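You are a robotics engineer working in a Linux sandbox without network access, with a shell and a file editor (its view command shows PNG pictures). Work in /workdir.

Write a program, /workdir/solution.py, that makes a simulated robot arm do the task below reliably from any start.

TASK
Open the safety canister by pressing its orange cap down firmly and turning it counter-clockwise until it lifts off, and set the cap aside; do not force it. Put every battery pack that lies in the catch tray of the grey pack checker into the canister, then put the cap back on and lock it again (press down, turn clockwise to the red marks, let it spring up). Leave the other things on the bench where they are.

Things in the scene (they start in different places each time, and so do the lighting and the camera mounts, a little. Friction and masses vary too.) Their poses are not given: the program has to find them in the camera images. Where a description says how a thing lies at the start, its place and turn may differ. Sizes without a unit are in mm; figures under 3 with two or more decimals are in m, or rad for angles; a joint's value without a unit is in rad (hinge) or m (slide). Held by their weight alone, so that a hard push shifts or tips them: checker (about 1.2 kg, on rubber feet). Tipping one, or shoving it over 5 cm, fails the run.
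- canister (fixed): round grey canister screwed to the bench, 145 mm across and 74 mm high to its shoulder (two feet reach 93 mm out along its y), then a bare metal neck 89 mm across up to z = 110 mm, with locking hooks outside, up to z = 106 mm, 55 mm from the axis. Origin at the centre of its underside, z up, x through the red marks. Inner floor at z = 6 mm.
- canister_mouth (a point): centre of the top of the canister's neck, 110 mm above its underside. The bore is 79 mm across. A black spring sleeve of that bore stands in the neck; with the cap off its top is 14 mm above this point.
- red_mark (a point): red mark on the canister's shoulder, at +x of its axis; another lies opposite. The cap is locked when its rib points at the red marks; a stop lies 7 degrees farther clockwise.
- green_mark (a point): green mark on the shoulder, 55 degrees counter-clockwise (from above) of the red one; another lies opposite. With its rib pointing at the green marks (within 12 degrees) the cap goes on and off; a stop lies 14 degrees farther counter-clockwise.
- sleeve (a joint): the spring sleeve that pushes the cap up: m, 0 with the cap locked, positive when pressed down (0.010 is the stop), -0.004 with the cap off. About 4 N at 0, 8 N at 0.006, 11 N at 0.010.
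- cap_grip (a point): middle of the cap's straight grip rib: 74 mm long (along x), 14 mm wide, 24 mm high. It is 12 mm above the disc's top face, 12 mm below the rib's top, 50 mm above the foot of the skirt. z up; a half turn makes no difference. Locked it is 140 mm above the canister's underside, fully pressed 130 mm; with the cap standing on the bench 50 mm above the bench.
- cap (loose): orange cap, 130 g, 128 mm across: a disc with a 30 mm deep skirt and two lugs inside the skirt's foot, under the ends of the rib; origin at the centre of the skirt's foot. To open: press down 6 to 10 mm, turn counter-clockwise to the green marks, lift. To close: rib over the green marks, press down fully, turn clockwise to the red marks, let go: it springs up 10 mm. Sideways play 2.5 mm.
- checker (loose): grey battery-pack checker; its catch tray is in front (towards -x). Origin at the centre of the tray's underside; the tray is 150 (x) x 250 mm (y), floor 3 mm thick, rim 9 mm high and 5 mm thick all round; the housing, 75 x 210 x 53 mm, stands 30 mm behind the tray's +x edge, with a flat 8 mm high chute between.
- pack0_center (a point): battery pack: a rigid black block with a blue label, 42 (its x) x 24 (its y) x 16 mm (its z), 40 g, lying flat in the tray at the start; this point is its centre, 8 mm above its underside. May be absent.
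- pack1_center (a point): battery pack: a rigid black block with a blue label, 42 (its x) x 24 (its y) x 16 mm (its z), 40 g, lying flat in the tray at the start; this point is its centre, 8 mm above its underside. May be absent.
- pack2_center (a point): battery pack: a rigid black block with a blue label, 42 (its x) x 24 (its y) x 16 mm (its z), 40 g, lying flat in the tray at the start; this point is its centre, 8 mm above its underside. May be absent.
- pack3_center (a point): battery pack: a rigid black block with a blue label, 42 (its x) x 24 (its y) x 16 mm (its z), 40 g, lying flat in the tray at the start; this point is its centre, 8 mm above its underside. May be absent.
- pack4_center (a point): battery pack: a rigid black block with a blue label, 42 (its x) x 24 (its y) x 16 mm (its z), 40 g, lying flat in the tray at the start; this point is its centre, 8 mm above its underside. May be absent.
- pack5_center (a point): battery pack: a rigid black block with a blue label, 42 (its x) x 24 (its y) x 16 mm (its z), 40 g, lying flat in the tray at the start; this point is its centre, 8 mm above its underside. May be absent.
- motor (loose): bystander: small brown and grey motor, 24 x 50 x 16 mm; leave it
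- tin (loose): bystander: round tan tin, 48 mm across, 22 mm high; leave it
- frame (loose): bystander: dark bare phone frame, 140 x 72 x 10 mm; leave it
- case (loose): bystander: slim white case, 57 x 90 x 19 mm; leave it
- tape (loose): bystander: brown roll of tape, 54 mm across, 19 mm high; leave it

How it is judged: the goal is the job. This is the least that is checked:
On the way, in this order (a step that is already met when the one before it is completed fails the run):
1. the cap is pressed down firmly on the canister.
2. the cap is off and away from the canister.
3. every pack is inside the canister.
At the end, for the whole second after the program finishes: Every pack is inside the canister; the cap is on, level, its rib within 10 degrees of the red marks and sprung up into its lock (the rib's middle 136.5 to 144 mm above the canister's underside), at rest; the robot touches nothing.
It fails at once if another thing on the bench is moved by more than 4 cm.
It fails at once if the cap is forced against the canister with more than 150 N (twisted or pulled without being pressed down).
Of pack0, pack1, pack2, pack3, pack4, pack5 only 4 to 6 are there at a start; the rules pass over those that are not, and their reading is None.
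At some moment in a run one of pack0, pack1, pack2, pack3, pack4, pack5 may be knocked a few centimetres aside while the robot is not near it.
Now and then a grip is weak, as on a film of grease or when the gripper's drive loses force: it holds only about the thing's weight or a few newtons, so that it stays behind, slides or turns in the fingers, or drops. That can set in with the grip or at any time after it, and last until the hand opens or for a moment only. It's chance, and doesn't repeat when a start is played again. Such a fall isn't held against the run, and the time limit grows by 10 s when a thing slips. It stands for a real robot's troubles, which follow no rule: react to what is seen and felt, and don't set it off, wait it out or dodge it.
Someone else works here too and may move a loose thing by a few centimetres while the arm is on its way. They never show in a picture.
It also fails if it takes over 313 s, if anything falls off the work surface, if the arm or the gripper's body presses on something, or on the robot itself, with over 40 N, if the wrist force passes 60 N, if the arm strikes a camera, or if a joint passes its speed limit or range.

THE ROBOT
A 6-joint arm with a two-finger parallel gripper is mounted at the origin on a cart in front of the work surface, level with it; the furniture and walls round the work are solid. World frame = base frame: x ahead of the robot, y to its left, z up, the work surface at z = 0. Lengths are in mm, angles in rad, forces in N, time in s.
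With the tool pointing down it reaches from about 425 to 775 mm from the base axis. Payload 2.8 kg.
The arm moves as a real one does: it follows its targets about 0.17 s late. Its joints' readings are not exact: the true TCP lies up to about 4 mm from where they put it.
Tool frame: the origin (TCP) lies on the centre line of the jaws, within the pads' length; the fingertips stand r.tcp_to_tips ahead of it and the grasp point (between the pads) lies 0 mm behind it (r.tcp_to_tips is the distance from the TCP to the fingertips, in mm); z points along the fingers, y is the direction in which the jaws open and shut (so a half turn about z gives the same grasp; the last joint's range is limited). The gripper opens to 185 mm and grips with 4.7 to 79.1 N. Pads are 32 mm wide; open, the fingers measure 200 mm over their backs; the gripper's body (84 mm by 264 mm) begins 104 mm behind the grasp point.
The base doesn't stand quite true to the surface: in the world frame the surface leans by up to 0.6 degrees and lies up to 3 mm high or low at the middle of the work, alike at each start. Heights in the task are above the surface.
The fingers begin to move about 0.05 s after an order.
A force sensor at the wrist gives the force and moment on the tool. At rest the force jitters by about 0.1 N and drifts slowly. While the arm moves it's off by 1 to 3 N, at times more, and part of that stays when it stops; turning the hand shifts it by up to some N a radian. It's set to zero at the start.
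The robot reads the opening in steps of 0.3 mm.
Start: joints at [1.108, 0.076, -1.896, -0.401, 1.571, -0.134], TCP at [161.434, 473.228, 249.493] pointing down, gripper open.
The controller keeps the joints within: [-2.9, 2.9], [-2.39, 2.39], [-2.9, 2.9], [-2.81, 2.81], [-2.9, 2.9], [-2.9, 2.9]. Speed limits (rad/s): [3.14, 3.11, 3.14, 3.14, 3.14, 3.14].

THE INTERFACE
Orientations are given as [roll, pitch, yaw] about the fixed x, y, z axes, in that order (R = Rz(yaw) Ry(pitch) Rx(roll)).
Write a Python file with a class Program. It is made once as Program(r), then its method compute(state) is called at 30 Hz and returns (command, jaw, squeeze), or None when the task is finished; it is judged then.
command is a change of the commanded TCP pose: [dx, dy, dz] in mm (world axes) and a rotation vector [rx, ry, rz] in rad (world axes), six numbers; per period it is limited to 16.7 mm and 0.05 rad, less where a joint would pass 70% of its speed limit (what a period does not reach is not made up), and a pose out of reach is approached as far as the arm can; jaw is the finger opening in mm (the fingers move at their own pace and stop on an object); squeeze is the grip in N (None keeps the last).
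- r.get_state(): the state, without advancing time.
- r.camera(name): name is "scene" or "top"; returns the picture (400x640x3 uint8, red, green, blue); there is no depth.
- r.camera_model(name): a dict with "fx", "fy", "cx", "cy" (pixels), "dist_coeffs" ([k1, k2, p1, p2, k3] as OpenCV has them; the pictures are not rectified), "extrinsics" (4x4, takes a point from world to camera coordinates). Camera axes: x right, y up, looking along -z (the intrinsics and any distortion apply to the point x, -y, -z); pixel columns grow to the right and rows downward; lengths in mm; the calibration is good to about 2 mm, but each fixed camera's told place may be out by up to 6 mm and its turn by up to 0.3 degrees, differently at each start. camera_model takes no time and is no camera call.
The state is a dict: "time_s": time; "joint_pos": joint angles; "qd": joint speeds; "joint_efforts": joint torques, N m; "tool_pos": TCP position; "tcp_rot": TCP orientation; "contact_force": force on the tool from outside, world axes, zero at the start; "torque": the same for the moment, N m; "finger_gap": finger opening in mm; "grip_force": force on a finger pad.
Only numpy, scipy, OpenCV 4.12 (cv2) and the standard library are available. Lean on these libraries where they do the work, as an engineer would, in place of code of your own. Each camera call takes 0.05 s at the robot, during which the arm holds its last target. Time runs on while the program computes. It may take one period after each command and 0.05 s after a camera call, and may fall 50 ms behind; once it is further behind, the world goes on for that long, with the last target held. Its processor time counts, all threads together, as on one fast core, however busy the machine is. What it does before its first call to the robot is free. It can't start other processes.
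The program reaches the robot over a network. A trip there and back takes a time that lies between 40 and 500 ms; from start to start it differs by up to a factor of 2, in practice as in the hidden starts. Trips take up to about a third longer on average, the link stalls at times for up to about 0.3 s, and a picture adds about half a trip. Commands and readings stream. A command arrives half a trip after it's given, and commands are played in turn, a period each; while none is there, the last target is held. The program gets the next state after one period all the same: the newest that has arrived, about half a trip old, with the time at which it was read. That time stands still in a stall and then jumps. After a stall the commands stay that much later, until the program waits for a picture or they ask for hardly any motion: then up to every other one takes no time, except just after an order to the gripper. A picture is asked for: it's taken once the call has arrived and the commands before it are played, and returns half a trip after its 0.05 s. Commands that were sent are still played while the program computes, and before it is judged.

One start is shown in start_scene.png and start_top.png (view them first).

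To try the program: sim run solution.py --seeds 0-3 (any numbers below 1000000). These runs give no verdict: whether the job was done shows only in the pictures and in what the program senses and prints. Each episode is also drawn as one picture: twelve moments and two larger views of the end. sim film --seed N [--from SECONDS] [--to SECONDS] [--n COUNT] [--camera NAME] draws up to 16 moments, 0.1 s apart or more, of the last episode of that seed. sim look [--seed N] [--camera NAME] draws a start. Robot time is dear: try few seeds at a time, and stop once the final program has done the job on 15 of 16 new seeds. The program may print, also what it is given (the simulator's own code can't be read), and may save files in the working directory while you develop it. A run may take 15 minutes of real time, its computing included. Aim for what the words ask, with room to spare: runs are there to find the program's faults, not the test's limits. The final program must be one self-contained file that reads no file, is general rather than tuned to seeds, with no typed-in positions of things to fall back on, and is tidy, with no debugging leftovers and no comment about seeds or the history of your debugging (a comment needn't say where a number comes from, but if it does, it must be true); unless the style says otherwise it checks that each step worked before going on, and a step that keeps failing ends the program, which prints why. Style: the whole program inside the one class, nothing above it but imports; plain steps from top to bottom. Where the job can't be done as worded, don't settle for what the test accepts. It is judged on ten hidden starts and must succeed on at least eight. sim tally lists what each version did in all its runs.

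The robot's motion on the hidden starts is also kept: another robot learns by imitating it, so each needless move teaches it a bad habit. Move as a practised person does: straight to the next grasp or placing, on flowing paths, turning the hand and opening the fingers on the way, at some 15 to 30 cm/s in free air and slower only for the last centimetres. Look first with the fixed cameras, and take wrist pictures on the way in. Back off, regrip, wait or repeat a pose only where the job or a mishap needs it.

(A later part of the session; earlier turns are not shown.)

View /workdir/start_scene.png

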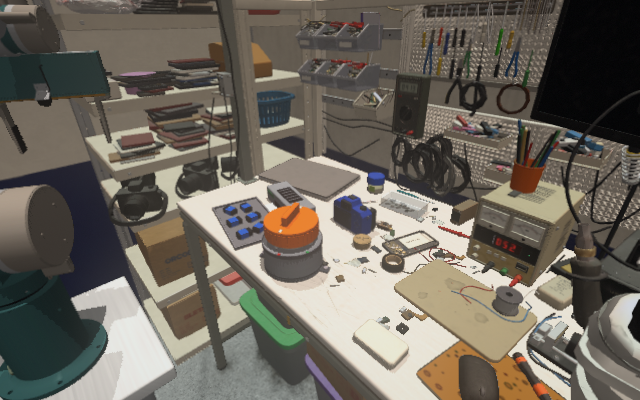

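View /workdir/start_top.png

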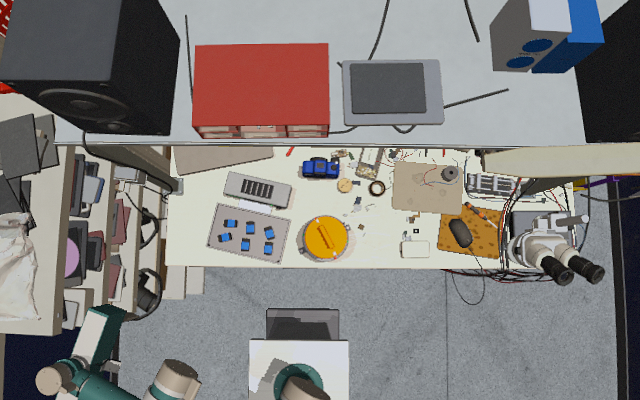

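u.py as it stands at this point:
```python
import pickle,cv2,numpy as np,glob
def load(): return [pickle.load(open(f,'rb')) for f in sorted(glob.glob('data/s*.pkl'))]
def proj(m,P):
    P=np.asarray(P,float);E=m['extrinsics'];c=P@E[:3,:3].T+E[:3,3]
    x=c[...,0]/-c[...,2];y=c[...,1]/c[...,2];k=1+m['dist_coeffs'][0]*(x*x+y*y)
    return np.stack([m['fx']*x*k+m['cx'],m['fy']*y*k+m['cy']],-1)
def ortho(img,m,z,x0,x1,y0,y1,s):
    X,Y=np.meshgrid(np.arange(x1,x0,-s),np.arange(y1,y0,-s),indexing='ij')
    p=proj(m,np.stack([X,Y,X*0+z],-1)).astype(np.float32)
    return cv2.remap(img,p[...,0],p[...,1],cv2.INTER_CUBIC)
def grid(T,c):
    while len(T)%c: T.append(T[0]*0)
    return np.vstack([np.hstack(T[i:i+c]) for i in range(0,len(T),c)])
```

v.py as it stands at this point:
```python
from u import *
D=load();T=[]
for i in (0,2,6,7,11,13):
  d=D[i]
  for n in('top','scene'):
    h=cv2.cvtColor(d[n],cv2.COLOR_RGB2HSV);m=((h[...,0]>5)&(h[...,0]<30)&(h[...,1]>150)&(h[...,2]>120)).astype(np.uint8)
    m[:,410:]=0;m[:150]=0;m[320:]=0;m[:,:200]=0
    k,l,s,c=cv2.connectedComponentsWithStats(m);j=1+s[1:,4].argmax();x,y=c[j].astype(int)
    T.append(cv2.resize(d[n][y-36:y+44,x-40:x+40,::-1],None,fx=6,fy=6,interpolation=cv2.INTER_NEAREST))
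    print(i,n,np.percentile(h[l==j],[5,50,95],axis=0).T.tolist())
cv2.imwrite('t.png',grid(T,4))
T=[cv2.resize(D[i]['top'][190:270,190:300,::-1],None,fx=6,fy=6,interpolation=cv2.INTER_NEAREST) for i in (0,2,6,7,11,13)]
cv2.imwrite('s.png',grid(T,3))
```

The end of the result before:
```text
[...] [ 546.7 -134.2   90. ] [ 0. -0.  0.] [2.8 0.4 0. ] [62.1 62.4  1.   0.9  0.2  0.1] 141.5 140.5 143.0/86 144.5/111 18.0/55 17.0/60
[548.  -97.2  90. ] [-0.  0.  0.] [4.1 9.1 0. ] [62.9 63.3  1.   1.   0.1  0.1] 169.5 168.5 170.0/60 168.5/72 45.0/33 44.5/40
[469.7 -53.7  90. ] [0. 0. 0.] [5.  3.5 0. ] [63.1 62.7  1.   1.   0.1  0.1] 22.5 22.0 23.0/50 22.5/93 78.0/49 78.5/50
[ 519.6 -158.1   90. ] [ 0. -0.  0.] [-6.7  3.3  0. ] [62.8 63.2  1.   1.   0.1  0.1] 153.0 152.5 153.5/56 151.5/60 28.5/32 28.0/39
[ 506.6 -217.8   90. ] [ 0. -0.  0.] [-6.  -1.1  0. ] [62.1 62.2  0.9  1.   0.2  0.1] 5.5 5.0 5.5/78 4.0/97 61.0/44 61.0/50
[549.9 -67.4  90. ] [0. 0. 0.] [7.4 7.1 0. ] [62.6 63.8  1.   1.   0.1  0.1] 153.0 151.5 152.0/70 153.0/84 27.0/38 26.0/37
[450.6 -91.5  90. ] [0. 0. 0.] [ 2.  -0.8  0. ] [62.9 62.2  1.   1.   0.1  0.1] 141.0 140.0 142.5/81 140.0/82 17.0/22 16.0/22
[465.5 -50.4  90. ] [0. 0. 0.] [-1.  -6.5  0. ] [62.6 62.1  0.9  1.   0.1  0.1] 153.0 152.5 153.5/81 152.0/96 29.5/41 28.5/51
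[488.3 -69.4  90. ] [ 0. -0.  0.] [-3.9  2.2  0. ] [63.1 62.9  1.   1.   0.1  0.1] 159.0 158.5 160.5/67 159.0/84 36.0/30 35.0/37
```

```bash
cd /workdir; mkdir -p log; (grep -v "^from u" u.py; sed '/^if __name__/,$d' capfit.py | grep -v "^from u"; cat <<'E'
class Program:
    def __init__(s,r):
        s.r=r;s.st=r.get_state();s.p=np.r_[s.st['tool_pos'],s.st['tcp_rot'][2]];s.jaw=185;s.sq=10;s.log=[];s.pics=[];s.g=s.run();s.tag=''
    def compute(s,st):
        s.st=st
        try: t=next(s.g)
        except StopIteration:
            pickle.dump((s.log,s.pics),open('/workdir/log/e1.pkl','wb'));return None
        d=t-s.p;s.p=t.copy();s.log.append((s.tag,s.p.copy(),s.jaw,st))
        return [*d[:3],0,0,d[3]],s.jaw,s.sq
    def go(s,t,T):
        a=s.p.copy();n=int(T*30)
        for i in range(1,n+1):
            u=i/n;u=u*u*(3-2*u);yield a+(np.array(t)-a)*u
    def wait(s,T):
        for i in range(int(T*30)): yield s.p
    def pic(s):
        d={n:s.r.camera(n) for n in('top','scene')};d.update({n+'_m':s.r.camera_model(n) for n in('top','scene')});d['state']=s.r.get_state();s.pics.append(d);return d
    def run(s):
        d=s.pic()
        a=fit(d['top'],d['top_m'],rough(d['top'],d['top_m'],128))[0];b=fit(d['scene'],d['scene_m'],fit(d['scene'],d['scene_m'],a)[0])[0]
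        y=np.radians((marks(d['top'],d['top_m'],a)+90)%180-90);c=(a+b)/2;print(a,b,y)
        s.jaw=44
        yield from s.go([430,230,240,y],1.8);yield from s.wait(.4);s.pic()
        yield from s.go([c[0],c[1],190,y],1.8);yield from s.wait(.4);s.pic()
        s.tag='down';yield from s.go([c[0],c[1],146,y],1);yield from s.wait(.4);s.pic()
        s.tag='close';s.jaw=0;s.sq=8;yield from s.wait(1)
        s.tag='centre'
        for i in range(60):
            f=s.st['contact_force'];yield s.p+np.r_[np.clip(f[:2]*.02,-.2,.2),0,0]
        s.sq=40;yield from s.wait(.5);s.pic();p0=s.p.copy()
        for nm,v in(('x',[np.cos(y),np.sin(y),0,0]),('y',[-np.sin(y),np.cos(y),0,0]),('z',[0,0,-1,0])):
          for sg in((1,) if nm=='z' else (1,-1)):
            s.tag=nm+str(sg)
            for i in range(150):
                if np.linalg.norm(s.st['contact_force'])>22:break
                yield s.p+sg*.13*np.array(v)
            yield from s.wait(.4)
            if nm!='z':yield from s.go(p0,.6)
        s.pic()
        yield from s.go(p0,.6);s.jaw=44;yield from s.wait(.4);yield from s.go(p0+[0,0,50,0],.6)
E
) > e1.py; sim run e1.py --seeds 3; cat > v.py <<'E'
from u import *
np.set_printoptions(precision=2,suppress=True,linewidth=200)
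L,P=pickle.load(open('log/e1.pkl','rb'))
for i,(t,p,j,s) in enumerate(L):
    if i%(8 if t=='' else 2 if t=='close' else 4)==0: print(t,'%.2f'%s['time_s'],p,s['tool_pos']-p[:3],s['contact_force'],s['torque'],'%.1f %.1f'%(s['finger_gap'],s['grip_force']))
cv2.imwrite('t.png',grid([cv2.resize(d[n][40:340,140:440,::-1],None,fx=2,fy=2,interpolation=cv2.INTER_CUBIC) for n in('top','scene') for d in P[1:4]],3))
E
python3 v.py
```

View /workdir/t.png

```text
seed 3: ran (31.66 s)
  peaks (forces smoothed over 0.04 s; joint_speed as a share of its limit): {'wrist_N': 44.64, 'joint_speed': 0.21}
  printed:
    [535.37317627 -94.38507249  90.        ] [533.03302716 -89.5781092   90.        ] 0.16580627893946132
seed 3 drawn, picture: /workdir/pics/film_15_3.png
1 run
 0.00 [161.49 472.56 248.7    1.24] [-0.27  0.25  0.01] [0. 0. 0.] [-0.01  0.    0.  ] 184.7 0.0
 0.49 [181.13 454.82 248.06   1.16] [-18.48  17.41   1.79] [-0.76 -0.16  0.47] [ 0.05  0.06 -0.  ] 159.7 0.0
 0.75 [224.36 415.77 246.66   0.99] [-40.91  37.37   2.17] [-0.52  0.37  0.01] [ 0.04  0.05 -0.  ] 111.2 0.0
 1.02 [280.7  364.87 244.84   0.76] [-53.64  49.35   2.79] [-0.11  0.92 -0.44] [ 0.    0.02 -0.01] 61.0 0.0
 1.28 [339.67 311.6  242.93   0.53] [-56.56  52.16   2.99] [ 0.6  -0.75 -0.54] [-0.01  0.01 -0.  ] 44.0 0.0
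 1.55 [390.77 265.44 241.27   0.32] [-50.29  45.     3.64] [ 0.97 -2.44  0.12] [-0.03 -0.03 -0.01] 44.0 0.0
 1.82 [423.51 235.86 240.21   0.19] [-34.75  28.28   1.14] [ 0.98 -1.75 -0.39] [-0.05 -0.05 -0.01] 44.0 0.0
 2.08 [430.   230.   240.     0.17] [-9.11  5.85  0.6 ] [ 0.3  -1.77  0.06] [-0.08 -0.07 -0.02] 44.0 0.0
 2.36 [430.   230.   240.     0.17] [-0.75  0.62  0.65] [ 0.36 -1.51 -0.38] [-0.03 -0.   -0.01] 44.0 0.0
 2.88 [434.8  215.17 237.7    0.17] [-4.34 14.86  3.15] [ 0.04 -1.52 -0.42] [ 0.01  0.02 -0.02] 44.0 0.0
 3.13 [449.65 169.27 230.57   0.17] [-11.76  44.22   8.05] [-0.2  -0.64 -0.37] [ 0.04  0.01 -0.  ] 44.0 0.0
 3.40 [470.61 104.52 220.51   0.17] [-18.51  62.36  10.41] [-0.32 -1.45 -0.75] [ 0.01  0.01 -0.01] 44.0 0.0
 3.67 [493.59  33.5  209.49   0.17] [-20.31  68.89  14.01] [ 0.5  -1.49  0.27] [-0.01  0.01 -0.01] 44.0 0.0
 3.93 [514.55 -31.25 199.43   0.17] [-22.02  63.29   9.37] [ 0.52 -0.98  0.17] [-0.04  0.02 -0.01] 44.0 0.0
 4.21 [529.4  -77.15 192.3    0.17] [-15.82  43.7    6.4 ] [ 1.95 -1.6  -0.36] [-0.07 -0.02 -0.01] 44.0 0.0
 4.47 [534.2  -91.98 190.     0.17] [-6.2  15.55  2.36] [ 0.81 -1.93  0.14] [-0.1  -0.03 -0.01] 44.0 0.0
 4.73 [534.2  -91.98 190.     0.17] [-0.41  1.35  0.71] [ 0.25 -1.54 -0.4 ] [-0.05 -0.   -0.01] 44.0 0.0
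down 4.87 [534.2  -91.98 189.86   0.17] [0.01 1.   1.08] [ 0.1  -1.09 -0.14] [-0.03 -0.01 -0.01] 44.0 0.0
down 5.26 [534.2  -91.98 186.74   0.17] [0.2  0.56 4.06] [ 0.35 -1.39 -0.33] [-0.03 -0.02  0.  ] 44.0 0.0
down 5.38 [534.2  -91.98 180.5    0.17] [ 0.97  0.25 10.35] [ 0.45 -1.55 -0.2 ] [-0.03  0.02 -0.01] 44.0 0.0
down 5.52 [534.2  -91.98 172.37   0.17] [ 3.12 -0.44 17.38] [ 0.62 -1.46  0.39] [-0.04 -0.03 -0.02] 44.0 0.0
down 5.65 [534.2  -91.98 163.63   0.17] [ 1.82 -0.06 18.34] [ 0.63 -1.34  0.26] [-0.02  0.   -0.02] 44.0 0.0
down 5.79 [534.2  -91.98 155.5    0.17] [ 0.77  0.25 16.65] [ 0.34 -1.57 -0.57] [-0.03 -0.   -0.  ] 44.0 0.0
down 5.92 [534.2  -91.98 149.26   0.17] [ 0.44  0.35 14.56] [-0.5  -1.22 -0.49] [-0.03  0.   -0.01] 44.0 0.0
down 6.05 [534.2  -91.98 146.14   0.17] [0.22 0.42 9.68] [ 0.06 -1.73  0.04] [-0.04 -0.01 -0.01] 44.0 0.0
down 6.19 [534.2  -91.98 146.     0.17] [0.06 0.47 3.63] [ 0.53 -1.7  -0.28] [-0.02 -0.01 -0.02] 44.0 0.0
down 6.33 [534.2  -91.98 146.     0.17] [0.06 0.47 1.17] [ 0.32 -1.51 -0.36] [-0.03 -0.01 -0.02] 44.0 0.0
down 6.45 [534.2  -91.98 146.     0.17] [0.34 0.39 1.11] [ 0.31 -1.59 -0.05] [-0.03 -0.01 -0.02] 44.0 0.0
close 6.52 [534.2  -91.98 146.     0.17] [0.39 0.37 1.15] [ 0.21 -1.59 -0.  ] [-0.03 -0.01 -0.01] 44.0 0.0
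close 6.83 [534.2  -91.98 146.     0.17] [0.31 0.39 1.06] [ 0.12 -1.4   0.2 ] [-0.03 -0.01  0.  ] 44.0 0.0
close 6.90 [534.2  -91.98 146.     0.17] [0.27 0.41 0.89] [ 0.42 -1.53 -0.16] [-0.03 -0.01 -0.01] 42.0 0.0
close 6.97 [534.2  -91.98 146.     0.17] [0.24 0.41 0.74] [ 0.35 -1.39 -0.13] [-0.03 -0.   -0.02] 32.5 0.0
close 7.04 [534.2  -91.98 146.     0.17] [0.23 0.42 0.7 ] [ 0.22 -1.63 -0.11] [-0.03 -0.01 -0.01] 19.0 0.0
close 7.10 [534.2  -91.98 146.     0.17] [0.24 0.36 0.71] [ 0.75 -1.51 -0.31] [ 0.07 -0.07 -0.04] 14.1 8.0
close 7.17 [534.2  -91.98 146.     0.17] [0.24 0.36 0.71] [ 0.72 -1.76 -0.1 ] [ 0.02 -0.06 -0.03] 14.1 8.0
close 7.23 [534.2  -91.98 146.     0.17] [0.24 0.35 0.72] [ 0.75 -1.82 -0.04] [ 0.03 -0.07 -0.04] 14.1 8.0
close 7.31 [534.2  -91.98 146.     0.17] [0.24 0.36 0.72] [ 0.73 -1.86 -0.19] [ 0.04 -0.07 -0.04] 14.1 8.0
close 7.32 [534.2  -91.98 146.     0.17] [0.24 0.35 0.72] [ 0.69 -1.66 -0.16] [ 0.04 -0.06 -0.03] 14.1 8.0
close 7.43 [534.2  -91.98 146.     0.17] [0.24 0.36 0.72] [ 0.77 -1.62 -0.14] [ 0.04 -0.07 -0.03] 14.1 8.0
close 7.50 [534.2  -91.98 146.     0.17] [0.24 0.35 0.72] [ 0.76 -1.75 -0.05] [ 0.05 -0.07 -0.03] 14.1 8.0
close 7.57 [534.2  -91.98 146.     0.17] [0.24 0.36 0.72] [ 0.74 -1.72 -0.23] [ 0.04 -0.07 -0.03] 14.1 8.0
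close 7.63 [534.2  -91.98 146.     0.17] [0.24 0.35 0.72] [ 0.91 -1.73 -0.16] [ 0.04 -0.07 -0.03] 14.1 8.0
close 7.70 [534.2  -91.98 146.     0.17] [0.24 0.36 0.72] [ 0.69 -1.78 -0.09] [ 0.04 -0.08 -0.03] 14.1 8.0
centre 7.78 [534.22 -92.02 146.     0.17] [0.23 0.39 0.72] [ 0.78 -1.89 -0.16] [ 0.03 -0.06 -0.03] 14.1 8.0
centre 7.90 [534.28 -92.16 146.     0.17] [0.17 0.54 0.72] [ 0.67 -1.7  -0.07] [ 0.04 -0.08 -0.03] 14.1 8.0
centre 8.04 [534.34 -92.3  146.     0.17] [0.11 0.67 0.72] [ 0.74 -1.67 -0.02] [ 0.04 -0.07 -0.03] 14.1 8.0
centre 8.18 [534.4  -92.44 146.     0.17] [0.04 0.81 0.72] [ 0.77 -1.73 -0.15] [ 0.03 -0.07 -0.04] 14.1 8.0
centre 8.30 [534.47 -92.52 146.     0.17] [-0.03  0.85  0.71] [ 0.96 -0.08  0.12] [ 0.44 -0.12 -0.05] 14.1 8.0
centre 8.43 [534.53 -92.5  146.     0.17] [-0.1   0.8   0.58] [0.97 0.49 2.2 ] [ 0.61 -0.11 -0.05] 14.1 8.0
centre 8.57 [534.63 -92.43 146.     0.17] [-0.21  0.72  0.5 ] [1.37 1.   2.07] [ 0.69 -0.24 -0.08] 14.1 8.0
centre 8.70 [534.75 -92.34 146.     0.17] [-0.34  0.62  0.42] [1.68 1.15 2.13] [ 0.72 -0.34 -0.06] 14.1 8.0
centre 8.83 [534.89 -92.26 146.     0.17] [-0.51  0.54  0.31] [1.81 0.7  2.4 ] [ 0.61 -0.39 -0.06] 14.1 8.0
centre 8.97 [535.07 -92.21 146.     0.17] [-0.7   0.5   0.21] [2.56 0.54 2.16] [ 0.57 -0.54 -0.07] 14.1 8.0
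centre 9.10 [535.29 -92.16 146.     0.17] [-0.93  0.44  0.07] [2.26 0.41 2.15] [ 0.46 -0.49 -0.04] 14.1 8.0
centre 9.23 [535.18 -92.13 146.     0.17] [-0.56  0.27  0.11] [-2.13 -0.07  2.27] [ 0.4   0.61 -0.01] 14.1 8.0
centre 9.38 [535.   -92.19 146.     0.17] [0.23 0.12 0.52] [-2.26 -0.78  2.03] [ 0.22  0.64 -0.  ] 14.1 8.0
centre 9.50 [534.82 -92.26 146.     0.17] [0.53 0.15 0.65] [-2.04 -0.96  2.04] [ 0.23  0.65 -0.01] 14.1 8.0
centre 9.63 [534.77 -92.36 146.     0.17] [0.55 0.27 0.62] [-0.63 -1.24  1.96] [ 0.13  0.26 -0.01] 14.1 8.0
centre 9.77 [534.74 -92.44 146.     0.17] [0.58 0.34 0.62] [-0.52 -1.25  2.13] [ 0.14  0.27 -0.01] 14.1 8.0
centre 9.91 [534.74 -92.44 146.     0.17] [0.55 0.36 0.59] [ 0.66 -1.68  2.14] [ 0.07 -0.1  -0.  ] 13.8 40.0
centre 10.04 [534.74 -92.44 146.     0.17] [0.55 0.36 0.6 ] [ 0.65 -1.61  2.  ] [ 0.08 -0.1  -0.  ] 13.8 40.0
centre 10.17 [534.74 -92.44 146.     0.17] [0.55 0.36 0.6 ] [ 0.79 -1.66  2.02] [ 0.07 -0.11 -0.  ] 13.8 40.0
x1 10.56 [534.99 -92.39 146.     0.17] [0.24 0.33 0.56] [ 1.78 -1.97  2.  ] [-0.02 -0.42 -0.03] 13.8 40.0
x1 10.69 [535.5  -92.31 146.     0.17] [-0.27  0.24  0.55] [ 1.8  -2.11  2.07] [-0.03 -0.41 -0.05] 13.8 40.0
x1 10.82 [536.02 -92.22 146.     0.17] [-0.93  0.19  0.44] [ 2.35 -2.36  2.23] [-0.1  -0.61 -0.07] 13.8 40.0
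x1 10.97 [536.53 -92.14 146.     0.17] [-1.49  0.13  0.42] [ 0.74 -1.84  2.27] [-0.01 -0.19 -0.02] 13.8 40.0
x1 11.08 [537.04 -92.05 146.     0.17] [-1.84 -0.01  0.62] [-1.96 -0.94  1.71] [0.21 0.54 0.04] 13.8 40.0
x1 11.23 [537.56 -91.96 146.     0.17] [-2.22 -0.14  0.73] [-3.55 -1.27 -3.71] [0.23 0.77 0.05] 13.8 40.0
x1 11.36 [538.07 -91.88 146.     0.17] [-2.04 -0.41  0.72] [-3.26 -0.41 -3.26] [ 0.38  0.76 -0.  ] 13.8 40.0
x1 11.49 [538.58 -91.79 146.     0.17] [-1.66 -0.76  0.71] [-3.5  -0.52 -3.1 ] [0.4  0.83 0.02] 13.8 40.0
x1 11.62 [539.09 -91.71 146.     0.17] [-1.38 -0.74  0.71] [-3.46 -2.37 -3.73] [-0.14  0.87  0.06] 13.8 40.0
x1 11.77 [539.61 -91.62 146.     0.17] [-1.45 -0.63  0.59] [-8.27 -3.06 -0.34] [-0.25  2.17  0.05] 13.8 40.0
x1 11.89 [540.12 -91.54 146.     0.17] [-1.78 -0.63  0.44] [-10.32  -2.37   1.17] [-0.16  2.86  0.04] 13.8 40.0
x1 12.03 [540.63 -91.45 146.     0.17] [-2.13 -0.68  0.25] [-13.21  -2.22   3.19] [-0.13  3.71  0.04] 13.8 40.0
x1 12.16 [541.15 -91.36 146.     0.17] [-2.48 -0.75  0.05] [-15.6   -1.99   4.85] [-0.07  4.52  0.03] 13.8 40.0
x1 12.29 [541.66 -91.28 146.     0.17] [-2.85 -0.81 -0.16] [-17.89  -1.67   6.51] [-0.03  5.26  0.01] 13.8 40.0
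x1 12.43 [542.17 -91.19 146.     0.17] [-3.17 -0.84 -0.45] [-19.12  -2.35   6.39] [-0.14  5.53 -0.05] 13.8 40.0
x1 12.56 [542.68 -91.11 146.     0.17] [-3.41 -0.88 -0.67] [-19.31  -1.73   5.26] [-0.03  5.51 -0.06] 13.8 40.0
x1 12.70 [543.2  -91.02 146.     0.17] [-3.63 -0.91 -0.91] [-19.8   -1.8    4.95] [-0.08  5.58 -0.02] 13.8 40.0
x1 12.82 [543.33 -91.   146.     0.17] [-3.53 -0.9  -1.13] [-22.02  -2.06   6.18] [-0.11  6.21 -0.02] 13.8 40.0
x1 12.96 [543.33 -91.   146.     0.17] [-3.25 -0.83 -1.35] [-22.31  -2.16   5.31] [-0.19  6.29  0.03] 13.8 40.0
x1 13.10 [543.33 -91.   146.     0.17] [-3.1  -0.8  -1.47] [-23.4   -2.02   5.54] [-0.14  6.52 -0.01] 13.8 40.0
x1 13.23 [542.69 -91.11 146.     0.17] [-2.47 -0.69 -1.48] [-22.91  -2.15   5.43] [-0.18  6.42 -0.01] 13.8 40.0
x1 13.36 [540.44 -91.48 146.     0.17] [-0.22 -0.32 -1.47] [-22.9   -2.11   5.55] [-0.17  6.4  -0.01] 13.8 40.0
x1 13.49 [537.62 -91.95 146.     0.17] [ 2.59  0.15 -1.48] [-22.87  -2.07   5.55] [-0.19  6.41 -0.02] 13.8 40.0
x1 13.62 [535.37 -92.33 146.     0.17] [ 4.66  0.59 -1.32] [-14.15  -4.57   5.27] [-0.75  4.06 -0.01] 13.8 40.0
x-1 13.77 [534.61 -92.46 146.     0.17] [ 4.65  1.04 -0.17] [-1.73 -6.07 -4.42] [-1.01 -0.1  -0.01] 13.8 40.0
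x-1 13.90 [534.09 -92.54 146.     0.17] [4.03 1.61 0.53] [ 4.68 -4.03 -8.04] [-0.48 -1.87 -0.03] 13.8 40.0
x-1 14.03 [533.58 -92.63 146.     0.17] [3.03 2.15 0.68] [ 5.2  -1.8  -7.63] [ 0.07 -2.02 -0.07] 13.8 40.0
x-1 14.17 [533.07 -92.72 146.     0.17] [2.59 2.26 0.71] [ 5.33 -0.95 -7.98] [ 0.29 -2.03 -0.04] 13.8 40.0
x-1 14.29 [532.56 -92.8  146.     0.17] [2.64 2.32 0.72] [ 5.57 -0.79 -7.95] [ 0.33 -1.99 -0.05] 13.8 40.0
x-1 14.43 [532.04 -92.89 146.     0.17] [2.65 2.38 0.73] [ 5.59 -0.84 -7.7 ] [ 0.35 -1.99 -0.05] 13.8 40.0
x-1 14.56 [531.53 -92.97 146.     0.17] [2.66 2.41 0.74] [ 5.29 -0.72 -7.87] [ 0.38 -1.99 -0.06] 13.8 40.0
x-1 14.69 [531.02 -93.06 146.     0.17] [2.67 2.45 0.74] [ 5.11 -0.49 -7.73] [ 0.4  -1.97 -0.05] 13.8 40.0
x-1 14.83 [530.5  -93.14 146.     0.17] [2.64 2.45 0.75] [ 4.94 -0.7  -7.53] [ 0.42 -1.97 -0.05] 13.8 40.0
x-1 14.93 [529.99 -93.23 146.     0.17] [2.78 2.48 0.76] [ 5.09 -0.6  -7.41] [ 0.42 -1.95 -0.04] 13.8 40.0
x-1 14.93 [529.48 -93.32 146.     0.17] [3.29 2.57 0.76] [ 5.09 -0.6  -7.41] [ 0.42 -1.95 -0.04] 13.8 40.0
x-1 15.23 [528.97 -93.4  146.     0.17] [3.09 2.55 0.79] [ 7.51 -1.11 -9.47] [ 0.33 -2.52 -0.05] 13.8 40.0
x-1 15.37 [528.45 -93.49 146.     0.17] [3.53 2.64 0.79] [ 10.37  -1.31 -11.36] [ 0.23 -3.15 -0.06] 13.8 40.0
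x-1 15.49 [528.07 -93.55 146.     0.17] [3.8  2.71 0.81] [ 15.72  -2.08 -16.06] [ 0.01 -4.44 -0.06] 13.8 40.0
x-1 15.62 [528.07 -93.55 146.     0.17] [3.7  2.72 0.84] [ 22.39  -2.69 -20.89] [-0.23 -5.95 -0.07] 13.8 40.0
x-1 15.76 [528.07 -93.55 146.     0.17] [3.59 2.74 0.86] [ 28.86  -3.48 -26.06] [-0.47 -7.44 -0.09] 13.8 40.0
x-1 15.90 [528.13 -93.54 146.     0.17] [3.44 2.75 0.87] [ 33.16  -3.88 -29.46] [-0.66 -8.5  -0.11] 13.8 40.0
x-1 16.02 [529.33 -93.34 146.     0.17] [2.23 2.55 0.86] [ 33.93  -4.08 -29.81] [-0.67 -8.65 -0.11] 13.8 40.0
x-1 16.16 [531.4  -92.99 146.     0.17] [0.16 2.2  0.87] [ 34.06  -3.87 -29.88] [-0.67 -8.65 -0.1 ] 13.8 40.0
x-1 16.29 [533.48 -92.65 146.     0.17] [-1.91  1.85  0.87] [ 34.04  -4.01 -29.75] [-0.68 -8.65 -0.12] 13.8 40.0
x-1 16.43 [534.68 -92.45 146.     0.17] [-2.92  1.51  0.81] [  6.89  -0.16 -12.1 ] [ 0.4  -2.15 -0.05] 13.8 40.0
y1 16.56 [534.67 -92.05 146.     0.17] [-2.42  0.82  0.59] [-3.77  1.13 -5.62] [0.76 0.58 0.  ] 13.8 40.0
y1 16.69 [534.59 -91.54 146.     0.17] [-1.09 -0.57  0.52] [-4.25  0.44 -6.13] [ 0.71  0.65 -0.02] 13.8 40.0
y1 16.83 [534.5  -91.03 146.     0.17] [-0.51 -1.23  0.46] [-4.83 -1.12 -6.84] [ 0.23  0.82 -0.  ] 13.8 40.0
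y1 16.96 [534.41 -90.51 146.     0.17] [-0.4  -1.66  0.46] [-4.71 -2.79 -7.05] [-0.19  0.74  0.01] 13.8 40.0
y1 17.09 [534.33 -90.   146.     0.17] [-0.33 -2.11  0.45] [-4.17 -3.89 -7.63] [-0.51  0.6   0.02] 13.8 40.0
y1 17.23 [534.24 -89.49 146.     0.17] [-0.25 -2.55  0.46] [-3.43 -5.3  -8.24] [-0.84  0.43  0.05] 13.8 40.0
y1 17.37 [534.16 -88.97 146.     0.17] [-0.18 -3.    0.46] [-3.21 -6.43 -8.85] [-1.15  0.29  0.08] 13.8 40.0
y1 17.50 [534.07 -88.46 146.     0.17] [-0.07 -3.38  0.47] [-2.47 -6.79 -9.38] [-1.3   0.06  0.09] 13.8 40.0
y1 17.63 [533.98 -87.95 146.     0.17] [ 0.1  -3.47  0.49] [-1.46 -7.3  -9.34] [-1.34 -0.14  0.09] 13.8 40.0
y1 17.77 [533.9  -87.44 146.     0.17] [ 0.27 -3.52  0.49] [-1.13 -7.07 -9.33] [-1.35 -0.21  0.09] 13.8 40.0
y1 17.89 [533.81 -86.92 146.     0.17] [ 0.43 -3.6   0.49] [-1.31 -7.17 -9.34] [-1.36 -0.21  0.1 ] 13.8 40.0
y1 18.03 [533.73 -86.41 146.     0.17] [ 0.6  -3.62  0.49] [-1.32 -7.4  -9.22] [-1.36 -0.22  0.1 ] 13.8 40.0
y1 18.16 [533.64 -85.9  146.     0.17] [ 0.76 -3.7   0.49] [-1.14 -7.62 -9.15] [-1.37 -0.21  0.1 ] 13.8 40.0
y1 18.30 [533.56 -85.38 146.     0.17] [ 0.93 -3.71  0.49] [-0.94 -7.24 -9.31] [-1.38 -0.21  0.1 ] 13.8 40.0
y1 18.43 [533.47 -84.87 146.     0.17] [ 1.04 -3.99  0.49] [-0.79 -8.75 -9.75] [-1.68 -0.31  0.11] 13.8 40.0
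y1 18.56 [533.38 -84.36 146.     0.17] [ 1.12 -4.41  0.5 ] [ -0.62  -9.39 -10.03] [-1.87 -0.3   0.12] 13.8 40.0
y1 18.70 [533.3  -83.85 146.     0.17] [ 1.21 -4.83  0.5 ] [ -0.41 -10.66 -10.68] [-2.23 -0.47  0.15] 13.8 40.0
y1 18.82 [533.21 -83.33 146.     0.17] [ 1.29 -5.24  0.51] [ -0.1  -11.7  -10.79] [-2.5  -0.47  0.16] 13.8 40.0
y1 18.96 [533.13 -82.82 146.     0.17] [ 1.37 -5.67  0.51] [  0.07 -12.38 -10.82] [-2.68 -0.49  0.17] 13.8 40.0
y1 19.09 [533.04 -82.31 146.     0.17] [ 1.44 -6.08  0.51] [  1.78 -14.04 -10.47] [-3.15 -1.01  0.21] 13.8 40.0
y1 19.23 [532.95 -81.79 146.     0.17] [ 1.51 -6.48  0.5 ] [  1.82 -15.16 -10.32] [-3.42 -1.05  0.22] 13.8 40.0
y1 19.36 [532.87 -81.28 146.     0.17] [ 1.55 -6.9   0.54] [  2.54 -16.5  -10.62] [-3.73 -1.27  0.23] 13.8 40.0
y1 19.49 [532.78 -80.77 146.     0.17] [ 1.51 -7.26  0.65] [  3.02 -17.03 -10.49] [-3.9  -1.33  0.22] 13.8 40.0
y1 19.62 [532.76 -80.64 146.     0.17] [ 1.45 -7.29  0.71] [  3.3  -18.42 -11.09] [-4.27 -1.35  0.22] 13.8 40.0
y1 19.77 [532.76 -80.64 146.     0.17] [ 1.39 -7.19  0.77] [  4.16 -19.46 -11.77] [-4.56 -1.56  0.24] 13.8 40.0
y1 19.89 [532.76 -80.64 146.     0.17] [ 1.38 -7.19  0.78] [  4.64 -19.47 -12.21] [-4.53 -1.67  0.24] 13.8 40.0
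y1 20.02 [532.91 -81.51 146.     0.17] [ 1.23 -6.31  0.77] [  4.65 -19.25 -12.11] [-4.53 -1.68  0.26] 13.8 40.0
y1 20.16 [533.42 -84.6  146.     0.17] [ 0.72 -3.22  0.78] [  4.59 -19.35 -12.18] [-4.54 -1.69  0.25] 13.8 40.0
y1 20.29 [534.07 -88.47 146.     0.17] [0.07 0.65 0.77] [  4.55 -19.3  -12.18] [-4.54 -1.68  0.25] 13.8 40.0
y1 20.43 [534.59 -91.56 146.     0.17] [-0.44  3.56  0.78] [ 3.05 -9.85 -8.4 ] [-2.27 -1.29 -0.07] 13.8 40.0
y-1 20.57 [534.76 -92.56 146.     0.17] [-0.48  4.04  0.8 ] [-1.79 -3.41 -8.82] [-0.39  0.16 -0.17] 13.8 40.0
y-1 20.69 [534.84 -93.08 146.     0.17] [-0.07  3.97  0.78] [-3.47  0.81 -5.33] [ 0.9   0.65 -0.01] 13.8 40.0
y-1 20.82 [534.93 -93.59 146.     0.17] [0.31 3.65 0.8 ] [-1.01  3.01 -6.93] [ 1.4   0.13 -0.01] 13.8 40.0
y-1 20.96 [535.01 -94.1  146.     0.17] [0.36 3.01 0.79] [ 0.15  3.55 -7.14] [ 1.52 -0.09 -0.01] 13.8 40.0
y-1 21.10 [535.1  -94.62 146.     0.17] [0.3  2.37 0.78] [ 0.1   3.47 -7.25] [ 1.53 -0.14 -0.02] 13.8 40.0
y-1 21.23 [535.19 -95.13 146.     0.17] [0.22 2.01 0.78] [ 0.18  3.54 -7.27] [ 1.53 -0.12 -0.02] 13.8 40.0
y-1 21.37 [535.27 -95.64 146.     0.17] [0.17 1.83 0.77] [-0.01  3.43 -7.15] [ 1.51 -0.08 -0.02] 13.8 40.0
y-1 21.50 [535.36 -96.15 146.     0.17] [0.15 1.76 0.77] [-0.15  3.33 -7.01] [ 1.49 -0.03 -0.01] 13.8 40.0
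y-1 21.63 [535.44 -96.67 146.     0.17] [0.14 1.71 0.77] [-0.08  3.38 -7.34] [ 1.55 -0.11 -0.02] 13.8 40.0
y-1 21.76 [535.53 -97.18 146.     0.17] [0.11 2.03 0.75] [-1.42  5.95 -5.34] [ 2.2   0.28 -0.02] 13.8 40.0
y-1 21.89 [535.62 -97.69 146.     0.17] [0.09 2.44 0.74] [-2.36  8.04 -4.09] [ 2.75  0.55 -0.02] 13.8 40.0
y-1 22.02 [535.7  -98.21 146.     0.17] [0.06 2.88 0.71] [-3.28 10.25 -3.14] [ 3.26  0.73 -0.  ] 13.8 40.0
y-1 22.16 [535.79 -98.72 146.     0.17] [0.05 3.33 0.68] [-3.72 12.1  -2.47] [ 3.76  0.88 -0.01] 13.8 40.1
y-1 22.30 [535.87 -99.23 146.     0.17] [0.06 3.78 0.63] [-4.49 13.18 -1.38] [3.99 1.15 0.01] 13.8 40.1
y-1 22.43 [535.96 -99.74 146.     0.17] [0.06 4.23 0.58] [-4.96 14.42 -0.74] [4.3  1.33 0.05] 13.8 40.1
y-1 22.56 [ 536.04 -100.26  146.      0.17] [0.06 4.67 0.5 ] [-5.33 15.47 -0.24] [4.58 1.5  0.09] 13.8 40.1
y-1 22.69 [ 536.13 -100.77  146.      0.17] [0.04 5.11 0.41] [-5.8  16.47  0.17] [4.89 1.61 0.1 ] 13.8 40.1
y-1 22.82 [ 536.22 -101.28  146.      0.17] [0.02 5.53 0.31] [-6.21 17.61  0.29] [5.18 1.73 0.13] 13.8 40.1
y-1 22.96 [ 536.3  -101.8   146.      0.17] [-0.01  5.95  0.2 ] [-6.56 18.71  0.77] [5.49 1.87 0.13] 13.8 40.1
y-1 23.09 [ 536.39 -102.31  146.      0.17] [-0.04  6.37  0.1 ] [-6.72 19.7   0.72] [5.77 1.97 0.14] 13.8 40.2
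y-1 23.23 [ 536.45 -102.69  146.      0.17] [-0.04  6.65 -0.02] [-6.74 21.19  0.7 ] [6.   2.01 0.16] 13.8 40.2
y-1 23.36 [ 536.45 -102.69  146.      0.17] [ 0.01  6.52 -0.16] [-6.72 21.58  0.45] [6.23 2.01 0.17] 13.8 40.2
y-1 23.49 [ 536.45 -102.69  146.      0.17] [ 0.04  6.47 -0.22] [-7.1  21.97  0.63] [6.34 2.08 0.18] 13.8 40.2
y-1 23.62 [ 536.44 -102.6   146.      0.17] [ 0.06  6.37 -0.22] [-7.03 22.13  0.52] [6.36 2.08 0.18] 13.8 40.2
y-1 23.77 [ 536.13 -100.76  146.      0.17] [ 0.37  4.52 -0.22] [-7.32 21.94  0.53] [6.36 2.09 0.17] 13.8 40.2
y-1 23.89 [535.59 -97.56 146.     0.17] [ 0.91  1.33 -0.22] [-7.04 22.16  0.48] [6.35 2.09 0.17] 13.8 40.2
y-1 24.02 [535.06 -94.37 146.     0.17] [ 1.44 -1.86 -0.22] [-7.03 22.26  0.67] [6.35 2.09 0.2 ] 13.8 40.2
y-1 24.16 [534.75 -92.53 146.     0.17] [ 1.84 -3.44 -0.11] [-8.44 12.62  4.6 ] [4.06 2.44 0.33] 13.8 40.2
z1 24.29 [534.74 -92.44 145.61   0.17] [ 1.89 -2.99  0.72] [-4.61  7.95  2.59] [2.61 1.29 0.22] 13.8 40.1
z1 24.43 [534.74 -92.44 145.09   0.17] [ 1.82 -2.73  1.5 ] [-2.7   5.22  0.59] [1.89 0.64 0.16] 13.8 40.0
z1 24.56 [534.74 -92.44 144.57   0.17] [ 1.85 -2.71  2.  ] [-3.34  5.81  1.83] [2.02 0.91 0.14] 13.8 40.0
z1 24.69 [534.74 -92.44 144.05   0.17] [ 1.87 -2.71  2.5 ] [-4.53  5.62  2.91] [2.02 1.25 0.16] 13.8 40.1
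z1 24.83 [534.74 -92.44 143.53   0.17] [ 1.9  -2.7   2.98] [-4.93  6.08  2.96] [2.19 1.36 0.13] 13.8 40.1
z1 24.96 [534.74 -92.44 143.01   0.17] [ 1.91 -2.71  3.47] [-5.98  6.04  3.75] [2.2  1.66 0.15] 13.8 40.1
z1 25.09 [534.74 -92.44 142.49   0.17] [ 1.94 -2.7   3.96] [-6.16  6.72  3.61] [2.35 1.71 0.14] 13.8 40.1
z1 25.23 [534.74 -92.44 141.97   0.17] [ 1.97 -2.7   4.45] [-6.2   7.5   3.38] [2.48 1.75 0.14] 13.8 40.1
z1 25.37 [534.74 -92.44 141.45   0.17] [ 2.14 -2.67  4.81] [-5.6   7.32  4.44] [2.54 1.67 0.13] 13.8 40.1
z1 25.49 [534.74 -92.44 140.93   0.17] [ 2.37 -2.62  5.03] [-5.22  7.27  4.53] [2.53 1.57 0.13] 13.8 40.1
z1 25.63 [534.74 -92.44 140.41   0.17] [ 2.52 -2.6   5.17] [-5.56  7.28  5.72] [2.6  1.71 0.09] 13.8 40.1
z1 25.77 [534.74 -92.44 139.89   0.17] [ 2.57 -2.59  5.25] [-5.91  7.65  6.58] [2.66 1.83 0.08] 13.8 40.1
z1 25.89 [534.74 -92.44 139.37   0.17] [ 2.59 -2.58  5.33] [-6.42  7.96  7.12] [2.73 1.93 0.05] 13.8 40.1
z1 26.02 [534.74 -92.44 138.85   0.17] [ 2.6  -2.57  5.36] [-6.69  7.97  7.13] [2.74 2.03 0.05] 13.8 40.1
z1 26.16 [534.74 -92.44 138.33   0.17] [ 2.6  -2.57  5.38] [-6.91  8.3   7.86] [2.79 2.11 0.03] 13.8 40.1
z1 26.29 [534.74 -92.44 137.81   0.17] [ 2.61 -2.56  5.41] [-7.47  8.44  8.21] [2.81 2.22 0.03] 13.8 40.1
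z1 26.43 [534.74 -92.44 137.29   0.17] [ 2.61 -2.56  5.43] [-7.78  8.23  8.84] [2.85 2.3  0.02] 13.8 40.1
z1 26.56 [534.74 -92.44 136.77   0.17] [ 2.61 -2.56  5.44] [-8.28  8.89  9.13] [2.93 2.41 0.03] 13.8 40.1
z1 26.69 [534.74 -92.44 136.25   0.17] [ 2.61 -2.56  5.47] [-8.23  9.02  9.49] [2.97 2.46 0.02] 13.8 40.1
z1 26.82 [534.74 -92.44 135.73   0.17] [ 2.62 -2.55  5.49] [-8.78  8.89 10.02] [3.01 2.58 0.02] 13.8 40.1
z1 26.96 [534.74 -92.44 135.21   0.17] [ 2.63 -2.56  5.52] [-9.05  9.09 10.56] [3.05 2.67 0.02] 13.8 40.1
z1 27.09 [534.74 -92.44 134.69   0.17] [ 2.63 -2.55  5.53] [-9.7   9.32 11.27] [3.1  2.81 0.02] 13.8 40.1
z1 27.23 [534.74 -92.44 134.17   0.17] [ 2.63 -2.55  5.52] [-10.05   9.32  11.61] [3.14 2.9  0.03] 13.8 40.1
z1 27.37 [534.74 -92.44 133.65   0.17] [ 2.63 -2.55  5.55] [-10.17   9.56  11.99] [3.2  2.94 0.02] 13.8 40.1
z1 27.49 [534.74 -92.44 133.13   0.17] [ 2.63 -2.54  5.59] [-10.71   9.97  12.13] [3.24 3.05 0.02] 13.8 40.1
z1 27.62 [534.74 -92.44 132.61   0.17] [ 2.63 -2.54  5.61] [-10.96  10.12  12.43] [3.29 3.16 0.01] 13.8 40.1
z1 27.76 [534.74 -92.44 132.09   0.17] [ 2.64 -2.54  5.64] [-11.73  10.05  13.4 ] [3.36 3.33 0.02] 13.8 40.1
z1 27.90 [534.74 -92.44 131.57   0.17] [ 2.65 -2.54  5.64] [-12.19  10.29  14.05] [3.39 3.47 0.01] 13.8 40.1
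z1 28.02 [534.74 -92.44 131.18   0.17] [ 2.64 -2.53  5.56] [-14.56  11.24  17.06] [3.64 3.98 0.01] 13.8 40.1
z1 28.17 [534.74 -92.44 131.18   0.17] [ 2.69 -2.5   5.51] [-22.43  11.37  25.78] [3.62 5.92 0.02] 13.8 40.2
z1 28.29 [534.74 -92.44 131.18   0.17] [ 2.71 -2.5   5.51] [-23.76  11.71  27.45] [3.72 6.31 0.04] 13.8 40.2
z1 28.43 [534.74 -92.44 131.31   0.17] [ 2.7  -2.5   5.37] [-24.12  11.82  27.78] [3.74 6.4  0.03] 13.8 40.2
z1 28.80 [534.74 -92.44 133.98   0.17] [ 2.71 -2.5   2.71] [-24.35  11.81  27.9 ] [3.75 6.42 0.03] 13.8 40.2
z1 28.93 [534.74 -92.44 138.59   0.17] [ 2.71 -2.51 -1.9 ] [-24.31  11.79  27.74] [3.75 6.43 0.04] 13.8 40.2
z1 29.07 [534.74 -92.44 143.2    0.17] [ 2.32 -2.42 -6.26] [3.87 3.89 5.96] [ 1.73 -0.7   0.01] 13.8 40.1
z1 29.20 [534.74 -92.44 145.87   0.17] [ 2.35 -2.43 -5.4 ] [4.07 3.54 3.78] [ 1.62 -0.85 -0.  ] 13.8 40.1
z1 29.34 [534.74 -92.44 146.     0.17] [ 2.08 -2.43 -1.47] [3.2  2.46 2.73] [ 1.4  -0.6  -0.09] 13.8 40.0
z1 29.47 [534.74 -92.44 146.     0.17] [ 0.71 -3.44 -0.42] [ 0.45 -1.01 -0.5 ] [ 0.01 -0.01 -0.02] 25.6 0.0
z1 29.60 [534.74 -92.44 146.     0.17] [ 0.25 -3.16  0.23] [ 0.58 -1.48 -0.39] [-0.03 -0.   -0.01] 42.3 0.0
z1 29.73 [534.74 -92.44 149.7    0.17] [ 0.41 -2.06 -2.84] [ 0.6  -1.26 -0.23] [-0.02 -0.01 -0.03] 44.0 0.0
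z1 29.87 [534.74 -92.44 162.8    0.17] [  0.54  -0.79 -15.64] [ 0.72 -1.43 -0.08] [-0.03 -0.03 -0.01] 44.0 0.0
z1 30.00 [534.74 -92.44 179.2    0.17] [ -1.35   0.43 -30.3 ] [ 0.23 -1.65 -1.29] [-0.02  0.01 -0.02] 44.0 0.0
z1 30.13 [534.74 -92.44 192.3    0.17] [ -0.72   0.49 -31.55] [ 1.02 -1.47 -0.52] [-0.03 -0.02 -0.01] 44.0 0.0
```

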